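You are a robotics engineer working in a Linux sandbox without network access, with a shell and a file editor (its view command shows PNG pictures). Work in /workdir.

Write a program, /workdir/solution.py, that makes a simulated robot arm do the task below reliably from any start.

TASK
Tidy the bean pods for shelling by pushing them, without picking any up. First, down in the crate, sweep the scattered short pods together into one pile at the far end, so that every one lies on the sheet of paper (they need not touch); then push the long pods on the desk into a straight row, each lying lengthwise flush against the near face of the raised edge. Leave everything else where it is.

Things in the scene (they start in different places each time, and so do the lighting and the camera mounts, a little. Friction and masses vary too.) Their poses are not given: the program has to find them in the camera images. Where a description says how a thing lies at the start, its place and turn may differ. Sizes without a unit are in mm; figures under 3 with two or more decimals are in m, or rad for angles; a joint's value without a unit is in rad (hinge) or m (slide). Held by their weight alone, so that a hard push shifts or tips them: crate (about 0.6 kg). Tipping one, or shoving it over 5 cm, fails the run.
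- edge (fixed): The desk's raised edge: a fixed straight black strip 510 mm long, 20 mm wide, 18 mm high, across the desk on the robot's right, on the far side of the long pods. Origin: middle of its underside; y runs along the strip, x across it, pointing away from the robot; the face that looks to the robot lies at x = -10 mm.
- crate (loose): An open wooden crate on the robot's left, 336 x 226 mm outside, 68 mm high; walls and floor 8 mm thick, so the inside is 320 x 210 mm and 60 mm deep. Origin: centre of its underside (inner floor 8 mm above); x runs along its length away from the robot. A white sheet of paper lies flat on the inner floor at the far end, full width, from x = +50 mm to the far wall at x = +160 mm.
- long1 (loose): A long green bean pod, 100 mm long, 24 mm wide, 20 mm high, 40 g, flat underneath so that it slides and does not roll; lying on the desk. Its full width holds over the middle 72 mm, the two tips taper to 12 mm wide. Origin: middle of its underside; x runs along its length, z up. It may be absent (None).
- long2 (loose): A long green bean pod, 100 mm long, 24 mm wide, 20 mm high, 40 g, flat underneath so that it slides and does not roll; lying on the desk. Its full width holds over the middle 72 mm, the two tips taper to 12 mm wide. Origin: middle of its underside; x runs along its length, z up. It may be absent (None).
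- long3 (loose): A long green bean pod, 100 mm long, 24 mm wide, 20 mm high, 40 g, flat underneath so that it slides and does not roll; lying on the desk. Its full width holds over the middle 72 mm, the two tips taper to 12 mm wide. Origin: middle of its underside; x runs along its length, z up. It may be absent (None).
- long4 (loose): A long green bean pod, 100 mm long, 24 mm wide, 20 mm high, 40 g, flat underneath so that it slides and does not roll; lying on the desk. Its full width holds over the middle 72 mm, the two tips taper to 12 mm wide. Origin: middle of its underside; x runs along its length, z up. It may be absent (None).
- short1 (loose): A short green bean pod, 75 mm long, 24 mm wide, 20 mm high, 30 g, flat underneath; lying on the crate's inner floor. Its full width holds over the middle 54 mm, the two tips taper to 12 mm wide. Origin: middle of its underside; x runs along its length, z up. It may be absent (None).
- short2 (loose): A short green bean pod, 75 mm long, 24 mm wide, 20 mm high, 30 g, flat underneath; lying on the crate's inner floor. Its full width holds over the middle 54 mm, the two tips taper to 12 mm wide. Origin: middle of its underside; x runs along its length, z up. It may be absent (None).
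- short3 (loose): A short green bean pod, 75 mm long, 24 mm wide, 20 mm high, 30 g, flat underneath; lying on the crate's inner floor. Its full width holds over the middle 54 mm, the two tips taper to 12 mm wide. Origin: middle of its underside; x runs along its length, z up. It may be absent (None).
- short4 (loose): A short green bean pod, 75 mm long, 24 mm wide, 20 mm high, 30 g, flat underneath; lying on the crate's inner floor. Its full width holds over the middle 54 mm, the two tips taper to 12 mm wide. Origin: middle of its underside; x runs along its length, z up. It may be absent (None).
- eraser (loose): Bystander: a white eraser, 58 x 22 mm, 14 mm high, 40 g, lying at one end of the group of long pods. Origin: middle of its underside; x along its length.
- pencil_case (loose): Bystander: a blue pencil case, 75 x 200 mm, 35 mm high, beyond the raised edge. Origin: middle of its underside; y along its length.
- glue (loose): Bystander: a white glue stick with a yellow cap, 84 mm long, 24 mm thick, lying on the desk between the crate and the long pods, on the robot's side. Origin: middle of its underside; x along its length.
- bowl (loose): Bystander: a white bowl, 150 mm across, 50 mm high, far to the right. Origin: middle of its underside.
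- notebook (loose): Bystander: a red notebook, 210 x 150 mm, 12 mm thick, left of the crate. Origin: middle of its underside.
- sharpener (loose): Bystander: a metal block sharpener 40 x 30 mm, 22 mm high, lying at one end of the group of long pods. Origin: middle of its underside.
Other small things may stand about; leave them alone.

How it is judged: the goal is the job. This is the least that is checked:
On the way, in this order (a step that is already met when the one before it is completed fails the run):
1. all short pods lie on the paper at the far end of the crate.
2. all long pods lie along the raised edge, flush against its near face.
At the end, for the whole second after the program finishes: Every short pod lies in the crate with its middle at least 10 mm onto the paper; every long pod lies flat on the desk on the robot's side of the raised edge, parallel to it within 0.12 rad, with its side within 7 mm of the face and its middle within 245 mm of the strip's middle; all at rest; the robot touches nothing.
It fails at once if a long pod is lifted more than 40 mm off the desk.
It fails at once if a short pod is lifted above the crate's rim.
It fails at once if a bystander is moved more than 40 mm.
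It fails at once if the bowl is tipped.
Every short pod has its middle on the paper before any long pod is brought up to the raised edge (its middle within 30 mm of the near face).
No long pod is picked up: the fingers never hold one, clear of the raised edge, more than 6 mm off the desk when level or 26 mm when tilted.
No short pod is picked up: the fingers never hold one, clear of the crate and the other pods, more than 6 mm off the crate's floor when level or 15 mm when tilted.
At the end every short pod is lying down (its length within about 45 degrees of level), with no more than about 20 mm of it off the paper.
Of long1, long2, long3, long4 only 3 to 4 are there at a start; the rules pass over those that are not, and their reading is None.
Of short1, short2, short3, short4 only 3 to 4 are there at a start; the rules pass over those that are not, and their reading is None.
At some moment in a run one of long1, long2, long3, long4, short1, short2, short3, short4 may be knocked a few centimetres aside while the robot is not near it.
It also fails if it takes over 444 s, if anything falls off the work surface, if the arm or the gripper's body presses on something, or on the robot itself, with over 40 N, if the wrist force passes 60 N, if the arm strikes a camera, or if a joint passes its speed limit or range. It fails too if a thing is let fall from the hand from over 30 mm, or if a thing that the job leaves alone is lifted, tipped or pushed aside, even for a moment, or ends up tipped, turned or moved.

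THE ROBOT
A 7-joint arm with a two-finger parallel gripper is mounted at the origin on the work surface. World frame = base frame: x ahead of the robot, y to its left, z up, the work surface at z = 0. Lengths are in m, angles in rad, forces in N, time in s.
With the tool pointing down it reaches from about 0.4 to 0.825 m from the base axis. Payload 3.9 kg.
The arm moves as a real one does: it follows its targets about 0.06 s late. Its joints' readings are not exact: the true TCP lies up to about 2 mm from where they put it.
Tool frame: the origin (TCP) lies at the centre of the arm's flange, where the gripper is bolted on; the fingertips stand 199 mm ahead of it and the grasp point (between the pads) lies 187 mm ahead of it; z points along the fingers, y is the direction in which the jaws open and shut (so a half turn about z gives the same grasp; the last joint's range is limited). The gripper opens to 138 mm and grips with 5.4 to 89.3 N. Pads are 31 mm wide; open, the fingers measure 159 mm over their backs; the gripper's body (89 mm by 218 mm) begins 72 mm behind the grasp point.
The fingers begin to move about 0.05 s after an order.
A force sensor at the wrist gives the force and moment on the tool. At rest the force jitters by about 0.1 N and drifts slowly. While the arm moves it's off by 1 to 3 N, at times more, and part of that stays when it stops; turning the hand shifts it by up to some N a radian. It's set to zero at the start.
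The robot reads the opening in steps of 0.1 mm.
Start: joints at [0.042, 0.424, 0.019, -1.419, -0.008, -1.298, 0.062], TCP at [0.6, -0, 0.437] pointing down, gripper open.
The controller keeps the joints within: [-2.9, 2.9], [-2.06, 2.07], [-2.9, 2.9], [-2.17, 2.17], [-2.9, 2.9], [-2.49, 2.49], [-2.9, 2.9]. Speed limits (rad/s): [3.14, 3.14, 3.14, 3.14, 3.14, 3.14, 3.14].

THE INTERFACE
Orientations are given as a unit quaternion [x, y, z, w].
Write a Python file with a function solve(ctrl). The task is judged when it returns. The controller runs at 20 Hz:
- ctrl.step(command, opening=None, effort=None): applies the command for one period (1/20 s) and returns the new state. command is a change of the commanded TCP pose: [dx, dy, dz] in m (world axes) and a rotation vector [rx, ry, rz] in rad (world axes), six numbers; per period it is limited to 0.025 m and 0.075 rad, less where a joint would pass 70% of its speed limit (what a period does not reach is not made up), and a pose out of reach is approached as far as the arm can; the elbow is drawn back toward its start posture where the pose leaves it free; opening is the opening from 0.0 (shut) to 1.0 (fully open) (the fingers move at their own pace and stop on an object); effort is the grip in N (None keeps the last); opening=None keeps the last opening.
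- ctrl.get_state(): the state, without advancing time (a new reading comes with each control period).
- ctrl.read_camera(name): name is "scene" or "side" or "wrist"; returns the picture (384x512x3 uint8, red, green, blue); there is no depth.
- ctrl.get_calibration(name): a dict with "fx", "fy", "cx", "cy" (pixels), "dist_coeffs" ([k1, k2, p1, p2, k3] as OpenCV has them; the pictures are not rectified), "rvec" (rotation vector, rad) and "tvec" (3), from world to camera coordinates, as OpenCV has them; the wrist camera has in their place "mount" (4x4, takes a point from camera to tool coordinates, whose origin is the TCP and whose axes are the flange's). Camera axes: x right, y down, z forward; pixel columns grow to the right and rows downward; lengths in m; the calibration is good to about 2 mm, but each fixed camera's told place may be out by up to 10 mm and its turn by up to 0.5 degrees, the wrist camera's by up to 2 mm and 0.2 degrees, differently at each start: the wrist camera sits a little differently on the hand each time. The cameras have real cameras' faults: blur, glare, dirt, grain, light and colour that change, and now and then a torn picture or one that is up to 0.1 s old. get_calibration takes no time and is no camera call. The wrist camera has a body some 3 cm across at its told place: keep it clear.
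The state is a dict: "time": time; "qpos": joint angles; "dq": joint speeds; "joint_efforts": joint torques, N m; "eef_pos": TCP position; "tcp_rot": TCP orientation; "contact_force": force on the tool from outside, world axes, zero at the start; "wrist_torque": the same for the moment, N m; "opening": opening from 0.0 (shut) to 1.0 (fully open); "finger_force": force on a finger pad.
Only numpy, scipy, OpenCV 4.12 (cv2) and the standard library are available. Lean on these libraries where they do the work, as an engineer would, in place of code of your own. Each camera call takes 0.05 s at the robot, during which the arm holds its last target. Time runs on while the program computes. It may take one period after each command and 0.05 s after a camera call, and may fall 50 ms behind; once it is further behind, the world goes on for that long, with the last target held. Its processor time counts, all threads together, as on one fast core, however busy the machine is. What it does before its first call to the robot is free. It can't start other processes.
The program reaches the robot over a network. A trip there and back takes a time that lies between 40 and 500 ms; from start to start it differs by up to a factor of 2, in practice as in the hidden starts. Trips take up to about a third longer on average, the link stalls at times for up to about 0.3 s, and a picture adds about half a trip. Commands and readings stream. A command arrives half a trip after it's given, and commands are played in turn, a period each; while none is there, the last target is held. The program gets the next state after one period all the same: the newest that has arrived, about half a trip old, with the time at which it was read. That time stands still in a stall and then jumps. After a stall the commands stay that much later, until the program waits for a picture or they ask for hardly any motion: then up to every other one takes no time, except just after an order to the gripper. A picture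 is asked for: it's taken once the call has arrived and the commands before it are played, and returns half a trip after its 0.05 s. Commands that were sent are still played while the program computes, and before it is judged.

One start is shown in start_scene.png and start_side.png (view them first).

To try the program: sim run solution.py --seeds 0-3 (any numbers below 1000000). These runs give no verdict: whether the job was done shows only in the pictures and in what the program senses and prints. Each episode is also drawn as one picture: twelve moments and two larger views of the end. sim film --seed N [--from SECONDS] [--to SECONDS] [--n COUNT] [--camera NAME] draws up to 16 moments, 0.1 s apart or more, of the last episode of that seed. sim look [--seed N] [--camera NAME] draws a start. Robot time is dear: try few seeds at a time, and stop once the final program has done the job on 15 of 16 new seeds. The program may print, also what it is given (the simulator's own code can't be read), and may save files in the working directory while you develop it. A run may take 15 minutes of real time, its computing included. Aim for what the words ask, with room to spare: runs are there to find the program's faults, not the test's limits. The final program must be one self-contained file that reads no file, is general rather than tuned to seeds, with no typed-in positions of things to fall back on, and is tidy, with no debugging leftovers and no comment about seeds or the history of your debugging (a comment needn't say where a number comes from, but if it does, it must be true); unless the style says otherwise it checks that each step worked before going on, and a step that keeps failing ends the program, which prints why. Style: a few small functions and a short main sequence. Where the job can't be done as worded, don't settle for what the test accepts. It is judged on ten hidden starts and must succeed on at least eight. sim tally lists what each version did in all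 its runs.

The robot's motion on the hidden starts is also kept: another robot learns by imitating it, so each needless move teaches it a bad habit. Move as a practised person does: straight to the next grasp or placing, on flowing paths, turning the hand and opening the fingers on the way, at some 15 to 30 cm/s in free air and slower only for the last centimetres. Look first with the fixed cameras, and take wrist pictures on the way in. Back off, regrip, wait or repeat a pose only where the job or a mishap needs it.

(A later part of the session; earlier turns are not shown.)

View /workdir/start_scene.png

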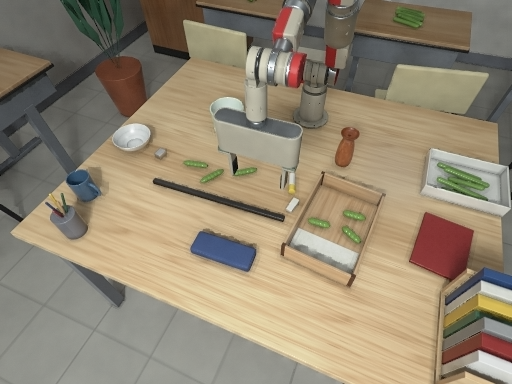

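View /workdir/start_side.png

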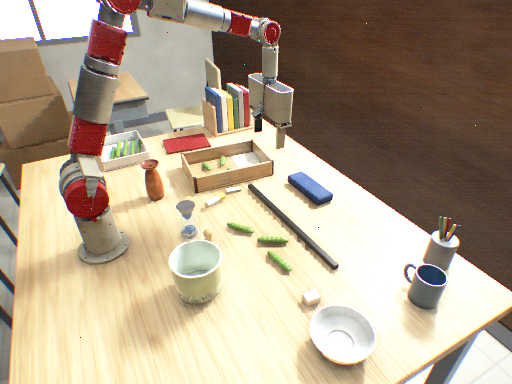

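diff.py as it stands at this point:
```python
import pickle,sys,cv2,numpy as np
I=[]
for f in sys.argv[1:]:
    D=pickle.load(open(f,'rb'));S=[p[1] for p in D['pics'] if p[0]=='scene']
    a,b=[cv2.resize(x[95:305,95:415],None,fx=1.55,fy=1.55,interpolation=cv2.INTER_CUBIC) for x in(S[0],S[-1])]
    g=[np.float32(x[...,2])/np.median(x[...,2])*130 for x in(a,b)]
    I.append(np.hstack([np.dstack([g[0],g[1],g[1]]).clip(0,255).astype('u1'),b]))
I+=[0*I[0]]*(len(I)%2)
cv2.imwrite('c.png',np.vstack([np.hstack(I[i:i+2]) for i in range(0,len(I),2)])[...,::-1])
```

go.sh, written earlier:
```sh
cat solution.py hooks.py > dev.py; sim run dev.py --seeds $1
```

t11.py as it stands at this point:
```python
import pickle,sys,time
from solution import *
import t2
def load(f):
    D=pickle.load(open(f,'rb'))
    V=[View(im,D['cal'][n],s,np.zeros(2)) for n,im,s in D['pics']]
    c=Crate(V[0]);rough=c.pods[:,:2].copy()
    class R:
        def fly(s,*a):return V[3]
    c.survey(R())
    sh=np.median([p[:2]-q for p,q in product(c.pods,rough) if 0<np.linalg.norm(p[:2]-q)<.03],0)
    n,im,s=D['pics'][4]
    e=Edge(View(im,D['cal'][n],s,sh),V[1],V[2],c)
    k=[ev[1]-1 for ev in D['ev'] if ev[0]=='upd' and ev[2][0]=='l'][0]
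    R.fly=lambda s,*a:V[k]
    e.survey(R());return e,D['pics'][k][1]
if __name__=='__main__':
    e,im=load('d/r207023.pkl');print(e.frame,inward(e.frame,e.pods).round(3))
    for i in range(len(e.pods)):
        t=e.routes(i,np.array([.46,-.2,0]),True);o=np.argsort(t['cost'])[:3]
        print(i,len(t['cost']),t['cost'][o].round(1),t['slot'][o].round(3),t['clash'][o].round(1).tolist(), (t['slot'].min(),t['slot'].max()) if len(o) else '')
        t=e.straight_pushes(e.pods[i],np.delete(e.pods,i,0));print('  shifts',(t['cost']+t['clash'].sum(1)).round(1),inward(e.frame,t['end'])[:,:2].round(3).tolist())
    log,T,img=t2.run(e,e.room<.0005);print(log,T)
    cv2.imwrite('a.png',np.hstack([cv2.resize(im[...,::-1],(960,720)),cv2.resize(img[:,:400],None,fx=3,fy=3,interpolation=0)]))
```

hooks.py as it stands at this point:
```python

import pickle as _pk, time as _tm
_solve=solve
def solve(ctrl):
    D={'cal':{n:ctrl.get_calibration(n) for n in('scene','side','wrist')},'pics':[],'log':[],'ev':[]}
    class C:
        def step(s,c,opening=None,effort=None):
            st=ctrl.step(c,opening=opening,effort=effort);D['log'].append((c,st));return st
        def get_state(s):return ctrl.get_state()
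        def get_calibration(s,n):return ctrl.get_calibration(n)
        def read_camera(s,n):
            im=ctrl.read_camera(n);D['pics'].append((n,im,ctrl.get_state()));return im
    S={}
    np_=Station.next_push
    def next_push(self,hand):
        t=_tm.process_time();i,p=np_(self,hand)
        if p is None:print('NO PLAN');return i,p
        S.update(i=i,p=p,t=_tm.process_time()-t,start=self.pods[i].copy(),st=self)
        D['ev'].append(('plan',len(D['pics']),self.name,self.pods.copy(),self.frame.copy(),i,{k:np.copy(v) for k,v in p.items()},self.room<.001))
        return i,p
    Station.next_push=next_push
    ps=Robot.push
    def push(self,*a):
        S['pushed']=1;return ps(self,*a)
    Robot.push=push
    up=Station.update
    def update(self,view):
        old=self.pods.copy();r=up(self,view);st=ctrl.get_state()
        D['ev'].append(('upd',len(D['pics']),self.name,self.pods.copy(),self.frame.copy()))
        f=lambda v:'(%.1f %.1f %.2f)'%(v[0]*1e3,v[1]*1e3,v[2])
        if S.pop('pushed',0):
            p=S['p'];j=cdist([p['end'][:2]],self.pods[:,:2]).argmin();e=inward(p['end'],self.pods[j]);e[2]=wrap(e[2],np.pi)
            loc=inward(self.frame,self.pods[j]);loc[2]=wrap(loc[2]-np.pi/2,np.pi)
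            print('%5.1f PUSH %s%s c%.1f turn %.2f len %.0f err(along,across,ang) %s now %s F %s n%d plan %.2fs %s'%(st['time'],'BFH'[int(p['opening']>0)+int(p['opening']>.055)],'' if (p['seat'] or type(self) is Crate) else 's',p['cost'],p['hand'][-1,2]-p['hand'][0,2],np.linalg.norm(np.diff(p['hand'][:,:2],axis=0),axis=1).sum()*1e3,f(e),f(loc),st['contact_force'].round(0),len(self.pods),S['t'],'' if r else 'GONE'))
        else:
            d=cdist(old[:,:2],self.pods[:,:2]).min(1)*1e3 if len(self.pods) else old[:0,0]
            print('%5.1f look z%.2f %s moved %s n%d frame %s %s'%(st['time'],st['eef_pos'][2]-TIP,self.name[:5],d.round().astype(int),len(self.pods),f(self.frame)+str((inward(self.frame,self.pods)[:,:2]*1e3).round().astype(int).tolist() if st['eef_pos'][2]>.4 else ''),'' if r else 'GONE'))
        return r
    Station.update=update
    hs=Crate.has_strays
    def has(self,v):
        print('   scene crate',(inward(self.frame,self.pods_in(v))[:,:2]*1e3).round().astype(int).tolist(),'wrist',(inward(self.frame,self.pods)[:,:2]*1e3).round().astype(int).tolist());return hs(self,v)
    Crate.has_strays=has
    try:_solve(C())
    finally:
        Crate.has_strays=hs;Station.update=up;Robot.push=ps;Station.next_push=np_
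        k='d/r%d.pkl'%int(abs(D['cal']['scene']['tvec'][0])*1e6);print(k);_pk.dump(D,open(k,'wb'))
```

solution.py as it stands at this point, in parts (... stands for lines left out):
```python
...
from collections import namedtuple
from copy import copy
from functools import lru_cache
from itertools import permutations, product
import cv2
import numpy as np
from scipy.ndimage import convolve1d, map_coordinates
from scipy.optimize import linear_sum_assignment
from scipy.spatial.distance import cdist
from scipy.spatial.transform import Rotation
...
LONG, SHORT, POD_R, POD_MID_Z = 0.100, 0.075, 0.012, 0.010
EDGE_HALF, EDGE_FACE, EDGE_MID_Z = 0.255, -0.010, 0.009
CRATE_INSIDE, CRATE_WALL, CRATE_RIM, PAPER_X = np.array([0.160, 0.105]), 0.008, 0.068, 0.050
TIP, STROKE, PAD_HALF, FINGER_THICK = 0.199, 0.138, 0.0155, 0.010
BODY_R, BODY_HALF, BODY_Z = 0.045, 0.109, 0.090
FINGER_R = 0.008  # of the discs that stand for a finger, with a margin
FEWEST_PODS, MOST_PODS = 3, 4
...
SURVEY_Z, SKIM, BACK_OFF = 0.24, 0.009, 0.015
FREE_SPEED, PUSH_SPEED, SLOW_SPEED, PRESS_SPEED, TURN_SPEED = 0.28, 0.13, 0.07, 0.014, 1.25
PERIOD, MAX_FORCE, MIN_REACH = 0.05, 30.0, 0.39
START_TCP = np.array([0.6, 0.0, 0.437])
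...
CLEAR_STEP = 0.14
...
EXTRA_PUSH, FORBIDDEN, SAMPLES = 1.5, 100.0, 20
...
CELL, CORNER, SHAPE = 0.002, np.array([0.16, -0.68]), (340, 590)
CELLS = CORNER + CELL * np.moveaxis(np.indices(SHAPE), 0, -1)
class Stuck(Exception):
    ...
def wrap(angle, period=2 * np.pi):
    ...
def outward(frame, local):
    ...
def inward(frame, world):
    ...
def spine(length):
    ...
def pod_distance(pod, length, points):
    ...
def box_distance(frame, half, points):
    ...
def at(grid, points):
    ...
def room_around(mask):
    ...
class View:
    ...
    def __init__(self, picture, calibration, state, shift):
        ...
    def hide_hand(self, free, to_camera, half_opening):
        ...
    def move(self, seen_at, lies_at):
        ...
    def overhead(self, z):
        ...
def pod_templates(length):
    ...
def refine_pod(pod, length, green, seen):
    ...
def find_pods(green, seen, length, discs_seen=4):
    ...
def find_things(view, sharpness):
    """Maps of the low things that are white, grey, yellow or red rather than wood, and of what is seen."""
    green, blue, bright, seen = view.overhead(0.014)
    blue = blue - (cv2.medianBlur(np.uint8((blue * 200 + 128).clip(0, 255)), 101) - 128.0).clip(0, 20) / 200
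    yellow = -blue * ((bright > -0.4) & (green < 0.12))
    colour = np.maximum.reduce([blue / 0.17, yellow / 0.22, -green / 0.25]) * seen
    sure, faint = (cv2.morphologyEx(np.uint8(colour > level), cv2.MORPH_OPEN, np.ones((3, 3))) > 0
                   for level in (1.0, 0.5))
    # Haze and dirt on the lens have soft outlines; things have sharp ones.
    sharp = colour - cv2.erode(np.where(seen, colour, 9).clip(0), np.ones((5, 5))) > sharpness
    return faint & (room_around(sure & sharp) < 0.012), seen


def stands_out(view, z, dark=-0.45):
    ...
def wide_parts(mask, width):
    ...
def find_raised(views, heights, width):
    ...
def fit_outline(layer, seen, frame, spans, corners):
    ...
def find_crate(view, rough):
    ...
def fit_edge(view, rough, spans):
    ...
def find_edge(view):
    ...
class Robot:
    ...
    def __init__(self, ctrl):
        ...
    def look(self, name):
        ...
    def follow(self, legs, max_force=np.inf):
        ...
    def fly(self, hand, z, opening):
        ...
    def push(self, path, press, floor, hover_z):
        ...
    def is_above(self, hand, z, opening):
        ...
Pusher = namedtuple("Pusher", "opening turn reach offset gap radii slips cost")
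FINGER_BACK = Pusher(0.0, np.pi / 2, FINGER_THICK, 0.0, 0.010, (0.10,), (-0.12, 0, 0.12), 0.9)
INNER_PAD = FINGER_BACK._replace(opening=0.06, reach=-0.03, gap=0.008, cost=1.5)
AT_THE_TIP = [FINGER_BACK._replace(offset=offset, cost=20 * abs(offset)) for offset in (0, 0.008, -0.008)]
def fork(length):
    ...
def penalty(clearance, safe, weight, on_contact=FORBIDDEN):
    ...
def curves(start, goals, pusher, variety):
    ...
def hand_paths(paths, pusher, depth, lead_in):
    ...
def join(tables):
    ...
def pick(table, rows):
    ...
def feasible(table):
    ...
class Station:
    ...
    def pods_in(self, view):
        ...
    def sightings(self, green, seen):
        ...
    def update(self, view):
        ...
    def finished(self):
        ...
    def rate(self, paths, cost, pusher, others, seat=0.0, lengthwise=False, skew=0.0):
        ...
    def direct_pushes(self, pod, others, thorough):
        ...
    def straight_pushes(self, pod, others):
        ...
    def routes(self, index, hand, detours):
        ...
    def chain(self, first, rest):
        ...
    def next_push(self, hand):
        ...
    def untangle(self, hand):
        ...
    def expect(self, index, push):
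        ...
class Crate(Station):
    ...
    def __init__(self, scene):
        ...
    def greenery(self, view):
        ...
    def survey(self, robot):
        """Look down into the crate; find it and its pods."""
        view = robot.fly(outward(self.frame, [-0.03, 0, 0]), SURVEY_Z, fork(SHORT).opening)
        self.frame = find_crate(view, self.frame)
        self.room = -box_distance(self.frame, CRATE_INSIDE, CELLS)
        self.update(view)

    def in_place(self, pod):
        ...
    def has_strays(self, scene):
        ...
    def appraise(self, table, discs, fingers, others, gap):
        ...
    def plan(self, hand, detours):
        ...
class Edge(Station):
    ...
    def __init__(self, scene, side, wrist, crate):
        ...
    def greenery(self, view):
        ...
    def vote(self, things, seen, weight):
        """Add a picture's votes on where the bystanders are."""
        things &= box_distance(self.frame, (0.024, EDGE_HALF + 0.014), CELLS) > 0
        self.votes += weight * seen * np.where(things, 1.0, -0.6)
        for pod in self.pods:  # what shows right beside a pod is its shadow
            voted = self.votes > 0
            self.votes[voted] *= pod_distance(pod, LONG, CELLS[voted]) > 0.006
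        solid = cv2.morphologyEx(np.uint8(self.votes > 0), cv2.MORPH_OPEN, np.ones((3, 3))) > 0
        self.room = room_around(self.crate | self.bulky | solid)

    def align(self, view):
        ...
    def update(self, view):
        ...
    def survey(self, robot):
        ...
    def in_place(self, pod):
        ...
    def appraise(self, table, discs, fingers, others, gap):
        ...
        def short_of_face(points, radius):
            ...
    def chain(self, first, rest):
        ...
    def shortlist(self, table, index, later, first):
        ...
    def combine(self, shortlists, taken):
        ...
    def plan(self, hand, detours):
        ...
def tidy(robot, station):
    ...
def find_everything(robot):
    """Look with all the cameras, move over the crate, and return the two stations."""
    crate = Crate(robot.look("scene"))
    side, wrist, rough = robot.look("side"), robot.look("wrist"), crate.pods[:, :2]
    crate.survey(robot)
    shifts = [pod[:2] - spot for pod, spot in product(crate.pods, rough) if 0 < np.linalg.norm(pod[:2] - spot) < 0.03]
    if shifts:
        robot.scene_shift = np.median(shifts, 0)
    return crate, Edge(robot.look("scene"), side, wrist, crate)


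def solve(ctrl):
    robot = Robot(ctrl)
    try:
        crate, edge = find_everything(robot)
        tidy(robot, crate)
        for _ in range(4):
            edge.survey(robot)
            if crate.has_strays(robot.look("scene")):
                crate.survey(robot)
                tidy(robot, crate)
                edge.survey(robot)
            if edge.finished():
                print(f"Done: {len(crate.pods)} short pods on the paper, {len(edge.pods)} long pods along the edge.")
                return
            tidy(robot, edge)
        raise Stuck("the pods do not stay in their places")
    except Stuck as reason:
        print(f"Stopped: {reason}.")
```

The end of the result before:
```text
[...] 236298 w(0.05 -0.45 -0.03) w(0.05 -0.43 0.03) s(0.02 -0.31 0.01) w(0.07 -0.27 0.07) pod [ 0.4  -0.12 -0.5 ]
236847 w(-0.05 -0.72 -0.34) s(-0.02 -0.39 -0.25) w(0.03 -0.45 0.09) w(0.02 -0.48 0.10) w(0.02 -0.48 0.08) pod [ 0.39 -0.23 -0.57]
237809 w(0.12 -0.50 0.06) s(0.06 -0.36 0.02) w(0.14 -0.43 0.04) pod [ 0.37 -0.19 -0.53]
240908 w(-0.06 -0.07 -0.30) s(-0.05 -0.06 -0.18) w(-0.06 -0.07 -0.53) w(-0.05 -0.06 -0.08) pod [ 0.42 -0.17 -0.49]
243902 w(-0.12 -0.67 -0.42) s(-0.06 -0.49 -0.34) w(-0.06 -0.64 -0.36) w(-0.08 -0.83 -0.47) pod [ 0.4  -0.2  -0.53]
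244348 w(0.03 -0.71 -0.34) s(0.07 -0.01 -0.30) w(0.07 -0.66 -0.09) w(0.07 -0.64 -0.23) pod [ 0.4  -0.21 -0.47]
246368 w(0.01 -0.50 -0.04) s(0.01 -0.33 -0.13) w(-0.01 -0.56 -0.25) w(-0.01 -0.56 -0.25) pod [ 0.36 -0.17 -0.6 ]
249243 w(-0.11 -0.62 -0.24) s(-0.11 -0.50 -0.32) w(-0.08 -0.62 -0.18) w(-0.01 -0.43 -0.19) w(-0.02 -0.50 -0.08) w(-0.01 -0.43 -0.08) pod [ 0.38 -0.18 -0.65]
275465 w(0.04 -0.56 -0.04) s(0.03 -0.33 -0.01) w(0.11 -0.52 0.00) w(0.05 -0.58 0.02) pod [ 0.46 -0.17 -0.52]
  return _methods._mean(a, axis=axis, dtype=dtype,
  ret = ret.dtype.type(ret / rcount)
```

```bash
cd /workdir && cp solution.py v5.py && python3 - <<'E'
s=open('solution.py').read()
a="    yellow = -blue * ((bright > -0.4) & (green < 0.12))\n"
b="    yellow = -blue - 0.7 * np.maximum(green, 0) + 0.4 * np.minimum(bright + 0.2, 0)  # less pods and shadows\n"
assert a in s
open('solution.py','w').write(s.replace(a,b))
E
cat > t14.py <<'E'
import glob,pickle,numpy as np,cv2,t11,v5,solution as S
I=[]
for f in sorted(glob.glob('d/r*.pkl')):
    R=[];D=pickle.load(open(f,'rb'))
    try:
        for M in (v5,S):
            t11.View,t11.Crate,t11.Edge=M.View,M.Crate,M.Edge
            e,im=t11.load(f);r=[e.room<.0005]
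            for ev in [ev for ev in D['ev'] if ev[0]=='upd' and ev[2][0]=='l'][1:]:
                n,p,s=D['pics'][ev[1]-1];e.pods=ev[3].copy();e.update(M.View(p,D['cal'][n],s,0));r.append(e.room<.0005)
            R.append((np.all(r,0),np.any(r,0)))
    except Exception as x:print(f,'skip');continue
    (a,A),(b,B)=R
    img=np.full(a.shape+(3,),255,'u1');img[B]=205;img[B&~A]=(0,200,0);img[a&b]=100;img[a&~b]=(0,0,255);img[b&~a]=(255,0,0);I.append(cv2.putText(img[50:230,50:430][::-1,::-1].copy(),f[3:9],(120,14),0,.5,(0,150,0)))
print(len(I));I+=[0*I[0]]*(-len(I)%5);cv2.imwrite('a.png',np.vstack([np.hstack(I[i:i+5]) for i in range(0,len(I),5)]))
E
python3 t14.py | tail -1
```

View /workdir/a.png

```text
34
```

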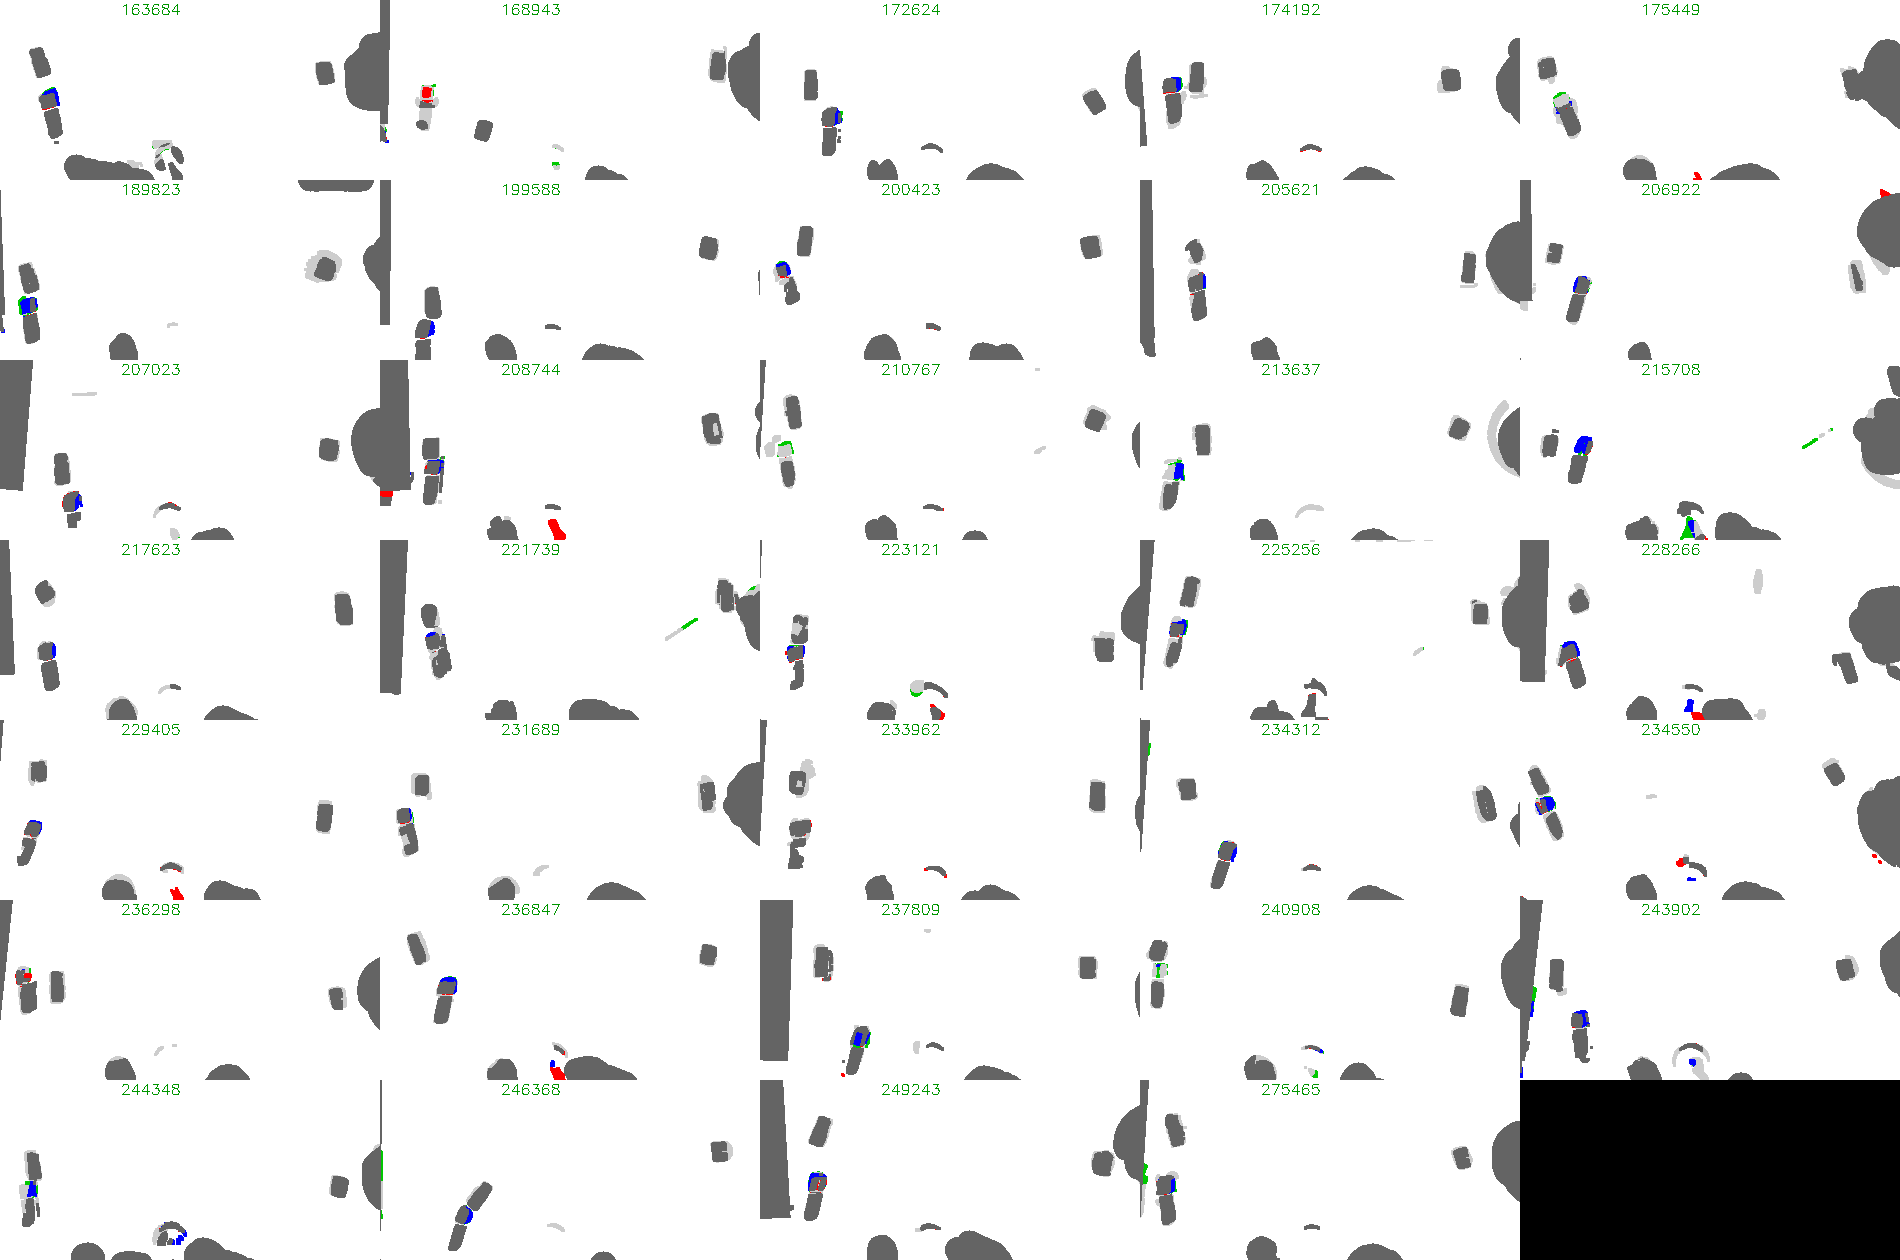

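```bash
cd /workdir && cp solution.py v5.py && python3 - <<'E'
s=open('solution.py').read()
def rep(a,b):
    global s
    assert s.count(a)==1,a
    s=s.replace(a,b)
rep('''    # Haze and dirt on the lens have soft outlines; things have sharp ones.
''','''    # Haze and dirt on the lens have soft outlines and are not yellow; things have sharp outlines.
''')
rep("room_around(sure & sharp) < 0.012","room_around(sure & (sharp | (yellow > 0.3))) < 0.012")
rep('''        self.room = -box_distance(self.frame, CRATE_INSIDE, CELLS)
        self.update(view)
''','''        self.room = -box_distance(self.frame, CRATE_INSIDE, CELLS)
        self.update(view)
        return view
''')
rep('"""Look down into the crate; find it and its pods."""','"""Look down into the crate; find it and its pods. Returns the picture."""')
rep('''    crate.survey(robot)
    shifts''','''    over_crate = crate.survey(robot)
    shifts''')
rep('''    return crate, Edge(robot.look("scene"), side, wrist, crate)
''','''    edge = Edge(robot.look("scene"), side, wrist, crate)
    edge.vote(*find_things(over_crate, 0.6), 0.8)
    return crate, edge
''')
open('solution.py','w').write(s)
s=open('t11.py').read()
s=s.replace("    c.survey(R())\n","    oc=c.survey(R())\n").replace("    k=[ev","    if oc:e.vote(*find_things(oc,.6),.8)\n    k=[ev")
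open('t11.py','w').write(s)
E
python3 t14.py | tail -1
```

View /workdir/a.png

```text
34
```

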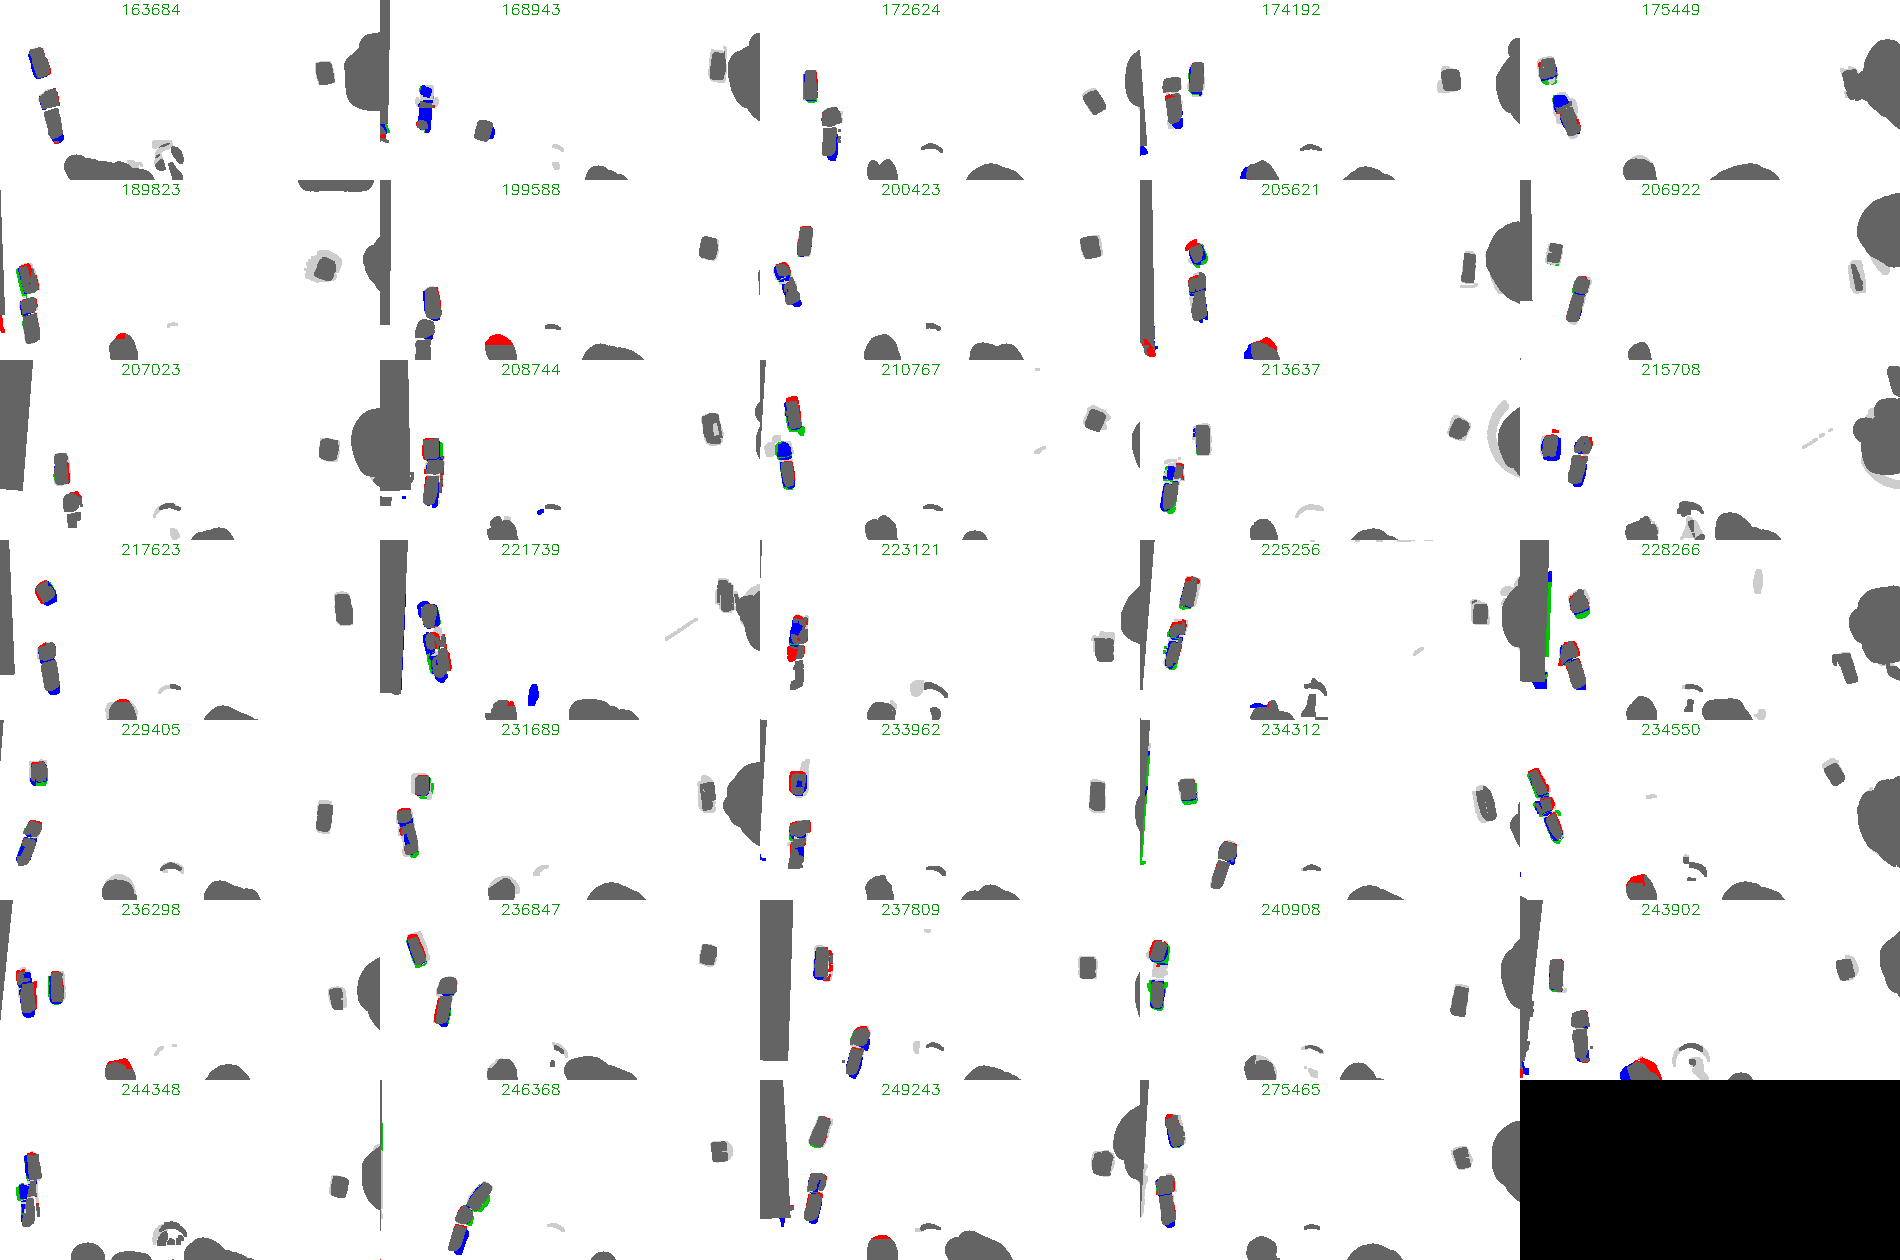

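```bash
cd /workdir && sed -i 's/CELLS\[voted\]) > 0.006/CELLS[voted]) > 0.009/' solution.py && awk 'length>120' solution.py; sh go.sh 153-153 > runb.log; sh go.sh 160-163 >> runb.log; cut -c1-150 runb.log | grep -v 'scene crate'; python3 diff.py $(grep -ho 'd/r.*pkl' runb.log)
```

View /workdir/c.png

```text
seed 153: ran (52.12 s, 3.02 s of it while the program computed)
  peaks (forces smoothed over 0.04 s; joint_speed as a share of its limit): {'wrist_N': 10.9, 'joint_speed': 0.4}
  printed:
      3.9 look z0.24 short moved [1 2 2] n3 frame (499.2 320.0 0.00)[[-66, -53], [14, 53], [1, -63]] 
      6.8 look z0.08 short moved [3 3 4] n3 frame (499.2 320.0 0.00) 
     11.0 PUSH F c1.3 turn 0.00 len 185 err(along,across,ang) (1.7 -2.9 0.05) now (100.9 -52.5 0.05) F [ 0. -0. -1.] n3 plan 0.09s 
     13.0 look z0.08 short moved [3 3 0] n3 frame (499.2 320.0 0.00) 
     16.5 PUSH F c0.5 turn 0.06 len 117 err(along,across,ang) (-1.6 -0.1 -0.04) now (115.1 30.9 -0.04) F [ 0. -0. -1.] n3 plan 0.02s 
     20.2 look z0.24 long  moved [ 1  5 11] n3 frame (641.5 -174.1 0.04)[[-136, 200], [-207, -246], [-231, -20]] 
     23.6 look z0.06 long  moved [0 7 0] n3 frame (641.5 -174.1 0.04) 
     28.4 PUSH B c1.3 turn -0.56 len 201 err(along,across,ang) (-1.8 0.8 0.02) now (-22.8 -196.5 0.02) F [ 0. -1. -1.] n3 plan 0.27s 
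     31.8 look z0.06 long  moved [0 0 4] n3 frame (641.7 -174.1 0.04) 
     36.6 PUSH F c0.4 turn -0.62 len 223 err(along,across,ang) (-2.2 0.2 -0.00) now (-21.1 -6.0 -0.00) F [ 0. -0. -1.] n3 plan 0.18s 
     39.1 look z0.06 long  moved [0 0 3] n3 frame (640.6 -174.1 0.04) 
     42.0 PUSH Bs c2.0 turn 0.00 len 55 err(along,across,ang) (5.2 -0.0 -0.03) now (-150.8 150.6 -0.27) F [ 1. -0. -1.] n3 plan 0.10s 
     43.9 look z0.06 long  moved [3 0 0] n3 frame (640.6 -174.1 0.04) 
     47.7 PUSH F c0.2 turn 0.26 len 139 err(along,across,ang) (-2.4 0.3 0.00) now (-21.1 145.4 0.00) F [ 0. -0. -1.] n3 plan 0.02s 
     50.2 look z0.24 long  moved [2 1 4] n3 frame (639.4 -174.1 0.04)[[-22, -9], [-22, -200], [-22, 144]] 
    Done: 3 short pods on the paper, 3 long pods along the edge.
    d/r215708.pkl
seed 153 drawn, picture: /workdir/pics/film_60_153.png
1 run
seed 160: ran (52.76 s, 2.48 s of it while the program computed)
  peaks (forces smoothed over 0.04 s; joint_speed as a share of its limit): {'wrist_N': 12.37, 'joint_speed': 0.45}
  printed:
      3.5 look z0.24 short moved [4 6 3 4] n4 frame (543.6 236.1 -0.12)[[14, -49], [-72, -53], [-1, 61], [-71, 62]] 
      6.3 look z0.08 short moved [3 2 2 2] n4 frame (543.6 236.1 -0.12) 
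     10.5 PUSH F c1.1 turn 0.00 len 189 err(along,across,ang) (0.5 -1.6 0.03) now (99.6 -44.3 0.03) F [ 0. -0. -0.] n4 plan 0.18s 
     12.8 look z0.08 short moved [5 0 0 2] n4 frame (543.6 236.1 -0.12) 
     16.9 PUSH F c1.5 turn 0.00 len 187 err(along,across,ang) (-3.0 -4.9 -0.02) now (102.9 58.3 -0.02) F [ 0.  0. -1.] n4 plan 0.09s 
     20.2 look z0.24 long  moved [ 4  2 10  7] n4 frame (628.5 -190.2 0.01)[[-124, 23], [-167, -201], [-176, 220], [-192, -109]] 
     22.9 look z0.06 long  moved [2 0 0 1] n4 frame (628.5 -190.2 0.01) 
     27.1 PUSH F c0.5 turn 0.23 len 140 err(along,across,ang) (13.3 -1.1 0.01) now (-20.6 65.5 0.01) F [ 0. -0. -0.] n4 plan 0.14s 
     29.6 look z0.06 long  moved [0 0 6 0] n4 frame (628.2 -190.2 0.00) 
     34.1 PUSH F c0.4 turn 0.71 len 164 err(along,across,ang) (-3.8 -3.5 0.01) now (-19.9 -193.4 0.01) F [ 0. -0. -0.] n4 plan 0.09s 
     36.3 look z0.06 long  moved [0 0 1 0] n4 frame (629.0 -190.2 0.01) 
     41.1 PUSH F c0.6 turn 0.81 len 209 err(along,across,ang) (-4.8 -1.5 0.01) now (-20.6 -66.8 0.01) F [ 0. -0. -1.] n4 plan 0.06s 
     43.7 look z0.06 long  moved [0 0 0 0] n4 frame (629.1 -190.2 0.01) 
     48.0 PUSH B c1.7 turn -0.64 len 175 err(along,across,ang) (-0.6 0.0 -0.01) now (-21.6 198.5 -0.01) F [ 1. -1. -0.] n4 plan 0.04s 
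     50.8 look z0.24 long  moved [2 2 1 2] n4 frame (628.5 -190.2 0.01)[[-20, 200], [-19, -68], [-19, -196], [-19, 65]] 
    Done: 4 short pods on the paper, 4 long pods along the edge.
    d/r229467.pkl
seed 161: ran (48.43 s, 2.09 s of it while the program computed)
  peaks (forces smoothed over 0.04 s; joint_speed as a share of its limit): {'wrist_N': 8.55, 'joint_speed': 0.35}
  printed:
      4.2 look z0.24 short moved [17 18 17] n3 frame (539.3 234.2 -0.07)[[-64, 54], [9, -57], [5, 48]] 
      7.4 look z0.08 short moved [2 1 2] n3 frame (539.3 234.2 -0.07) 
     11.8 PUSH F c1.1 turn 0.00 len 187 err(along,across,ang) (0.3 -5.2 0.05) now (103.2 43.5 0.05) F [ 0.  0. -1.] n3 plan 0.13s 
     13.9 look z0.08 short moved [2 1 0] n3 frame (539.3 234.2 -0.07) 
     17.6 PUSH F c0.8 turn 0.00 len 106 err(along,across,ang) (-3.7 1.4 0.02) now (96.6 -44.0 0.02) F [ 0. -0. -1.] n3 plan 0.02s 
     20.8 look z0.24 long  moved [2 9 5] n3 frame (629.8 -216.0 -0.07)[[-226, -165], [-163, -39], [-139, 242]] 
     23.9 look z0.06 long  moved [0 4 0] n3 frame (629.8 -216.0 -0.07) 
     28.2 PUSH F c0.3 turn -0.46 len 155 err(along,across,ang) (0.7 -1.9 0.01) now (-19.6 -16.7 0.00) F [ 0. -0. -0.] n3 plan 0.06s 
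     30.7 look z0.06 long  moved [0 6 0] n3 frame (629.2 -215.9 -0.06) 
     35.5 PUSH F c0.4 turn 0.09 len 215 err(along,across,ang) (-1.3 -3.7 0.01) now (-19.5 -139.2 0.00) F [ 0. -0. -1.] n3 plan 0.04s 
     38.4 look z0.06 long  moved [0 0 6] n3 frame (629.8 -216.0 -0.06) 
     43.6 PUSH F c0.9 turn -1.00 len 170 err(along,across,ang) (12.2 1.0 0.01) now (-19.3 203.4 -0.00) F [ 0. -0. -1.] n3 plan 0.02s 
     46.3 look z0.24 long  moved [2 2 0] n3 frame (627.9 -215.9 -0.05)[[-19, -18], [-19, 201], [-20, -141]] 
    Done: 3 short pods on the paper, 3 long pods along the edge.
    d/r234285.pkl
seed 162: ran (53.93 s, 2.6 s of it while the program computed)
  peaks (forces smoothed over 0.04 s; joint_speed as a share of its limit): {'wrist_N': 20.29, 'joint_speed': 0.41}
  printed:
      4.0 look z0.24 short moved [ 9 11  9  8] n4 frame (486.0 323.5 0.04)[[-68, 50], [6, -61], [-58, -62], [0, 59]] 
      6.8 look z0.08 short moved [2 1 1 1] n4 frame (486.0 323.5 0.04) 
     11.0 PUSH F c1.1 turn 0.00 len 182 err(along,across,ang) (0.5 -5.4 -0.05) now (103.4 48.8 -0.05) F [-0.  0. -0.] n4 plan 0.25s 
     13.2 look z0.08 short moved [4 0 0 2] n4 frame (486.0 323.5 0.04) 
     17.1 PUSH F c1.7 turn 0.00 len 172 err(along,across,ang) (1.4 -4.1 0.00) now (102.1 -61.7 0.00) F [ 0. -0. -0.] n4 plan 0.08s 
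     20.4 look z0.24 long  moved [2 6 3 2] n4 frame (644.3 -126.3 0.03)[[-152, -74], [-140, 91], [-210, -282], [-252, -29]] 
     23.2 look z0.06 long  moved [1 3 0 0] n4 frame (644.3 -126.3 0.03) 
     27.3 PUSH F c0.3 turn 0.53 len 145 err(along,across,ang) (-1.7 -0.6 -0.00) now (-21.3 -86.7 -0.00) F [-0.  0. -0.] n4 plan 0.12s 
     29.6 look z0.06 long  moved [0 2 0 0] n4 frame (644.1 -126.3 0.03) 
     33.7 PUSH F c0.3 turn -0.14 len 152 err(along,across,ang) (7.5 2.4 0.02) now (-20.8 156.4 0.01) F [-0.  0. -0.] n4 plan 0.07s 
     36.4 look z0.06 long  moved [0 0 0 4] n4 frame (642.1 -126.4 0.04) 
     41.4 PUSH F c0.6 turn 0.04 len 255 err(along,across,ang) (-3.0 -0.9 0.00) now (-20.6 30.1 0.00) F [-0.  0. -0.] n4 plan 0.07s 
     44.3 look z0.06 long  moved [0 0 0 6] n4 frame (641.6 -126.4 0.04) 
     49.4 PUSH F c1.5 turn 0.25 len 239 err(along,across,ang) (5.7 -2.3 0.01) now (-20.2 -202.0 0.00) F [-0. -0. -0.] n4 plan 0.05s 
     51.9 look z0.24 long  moved [0 1 4 3] n4 frame (641.9 -126.4 0.04)[[-21, -87], [-20, -202], [-20, 34], [-21, 156]] 
    Done: 4 short pods on the paper, 4 long pods along the edge.
    d/r189526.pkl
seed 163: ran (47.78 s, 1.99 s of it while the program computed)
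  peaks (forces smoothed over 0.04 s; joint_speed as a share of its limit): {'wrist_N': 5.1, 'joint_speed': 0.43}
  printed:
      4.3 look z0.24 short moved [8 6 6] n3 frame (556.5 297.4 -0.08)[[-68, 57], [13, -60], [7, 66]] 
      7.5 look z0.08 short moved [2 1 1] n3 frame (556.5 297.4 -0.08) 
     11.7 PUSH F c1.3 turn 0.00 len 181 err(along,across,ang) (-3.3 -5.1 -0.08) now (103.1 52.1 -0.08) F [ 0. -0. -0.] n3 plan 0.09s 
     13.7 look z0.08 short moved [2 1 2] n3 frame (556.5 297.4 -0.08) 
     17.4 PUSH F c0.6 turn 0.26 len 121 err(along,across,ang) (-4.9 3.4 0.02) now (111.7 -34.1 0.02) F [ 0.  0. -0.] n3 plan 0.02s 
     21.1 look z0.24 long  moved [1 3 4] n3 frame (615.5 -236.0 0.02)[[-201, -116], [-136, -58], [-169, 101]] 
     24.1 look z0.06 long  moved [0 0 0] n3 frame (615.5 -236.0 0.02) 
     28.5 PUSH F c0.3 turn -0.89 len 172 err(along,across,ang) (-3.4 -1.1 -0.00) now (-19.9 127.0 -0.01) F [ 0. -0. -0.] n3 plan 0.06s 
     31.4 look z0.06 long  moved [0 4 5] n3 frame (615.0 -236.0 0.02) 
     35.3 PUSH B c1.1 turn -0.03 len 123 err(along,across,ang) (-9.4 -1.2 0.01) now (-21.0 -45.0 0.01) F [ 0. -1. -0.] n3 plan 0.03s 
     38.5 look z0.06 long  moved [0 6 0] n3 frame (615.3 -236.0 0.02) 
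     43.1 PUSH F c0.5 turn -0.38 len 199 err(along,across,ang) (1.3 -2.0 0.00) now (-21.3 -165.5 -0.00) F [ 1.  0. -0.] n3 plan 0.02s 
     45.6 look z0.24 long  moved [0 1 1] n3 frame (616.2 -236.0 0.02)[[-20, 128], [-19, -41], [-21, -165]] 
    Done: 3 short pods on the paper, 3 long pods along the edge.
    d/r212831.pkl
seed 160 drawn, picture: /workdir/pics/film_64_160.png
seed 161 drawn, picture: /workdir/pics/film_64_161.png
seed 162 drawn, picture: /workdir/pics/film_64_162.png
seed 163 drawn, picture: /workdir/pics/film_64_163.png
4 run
```

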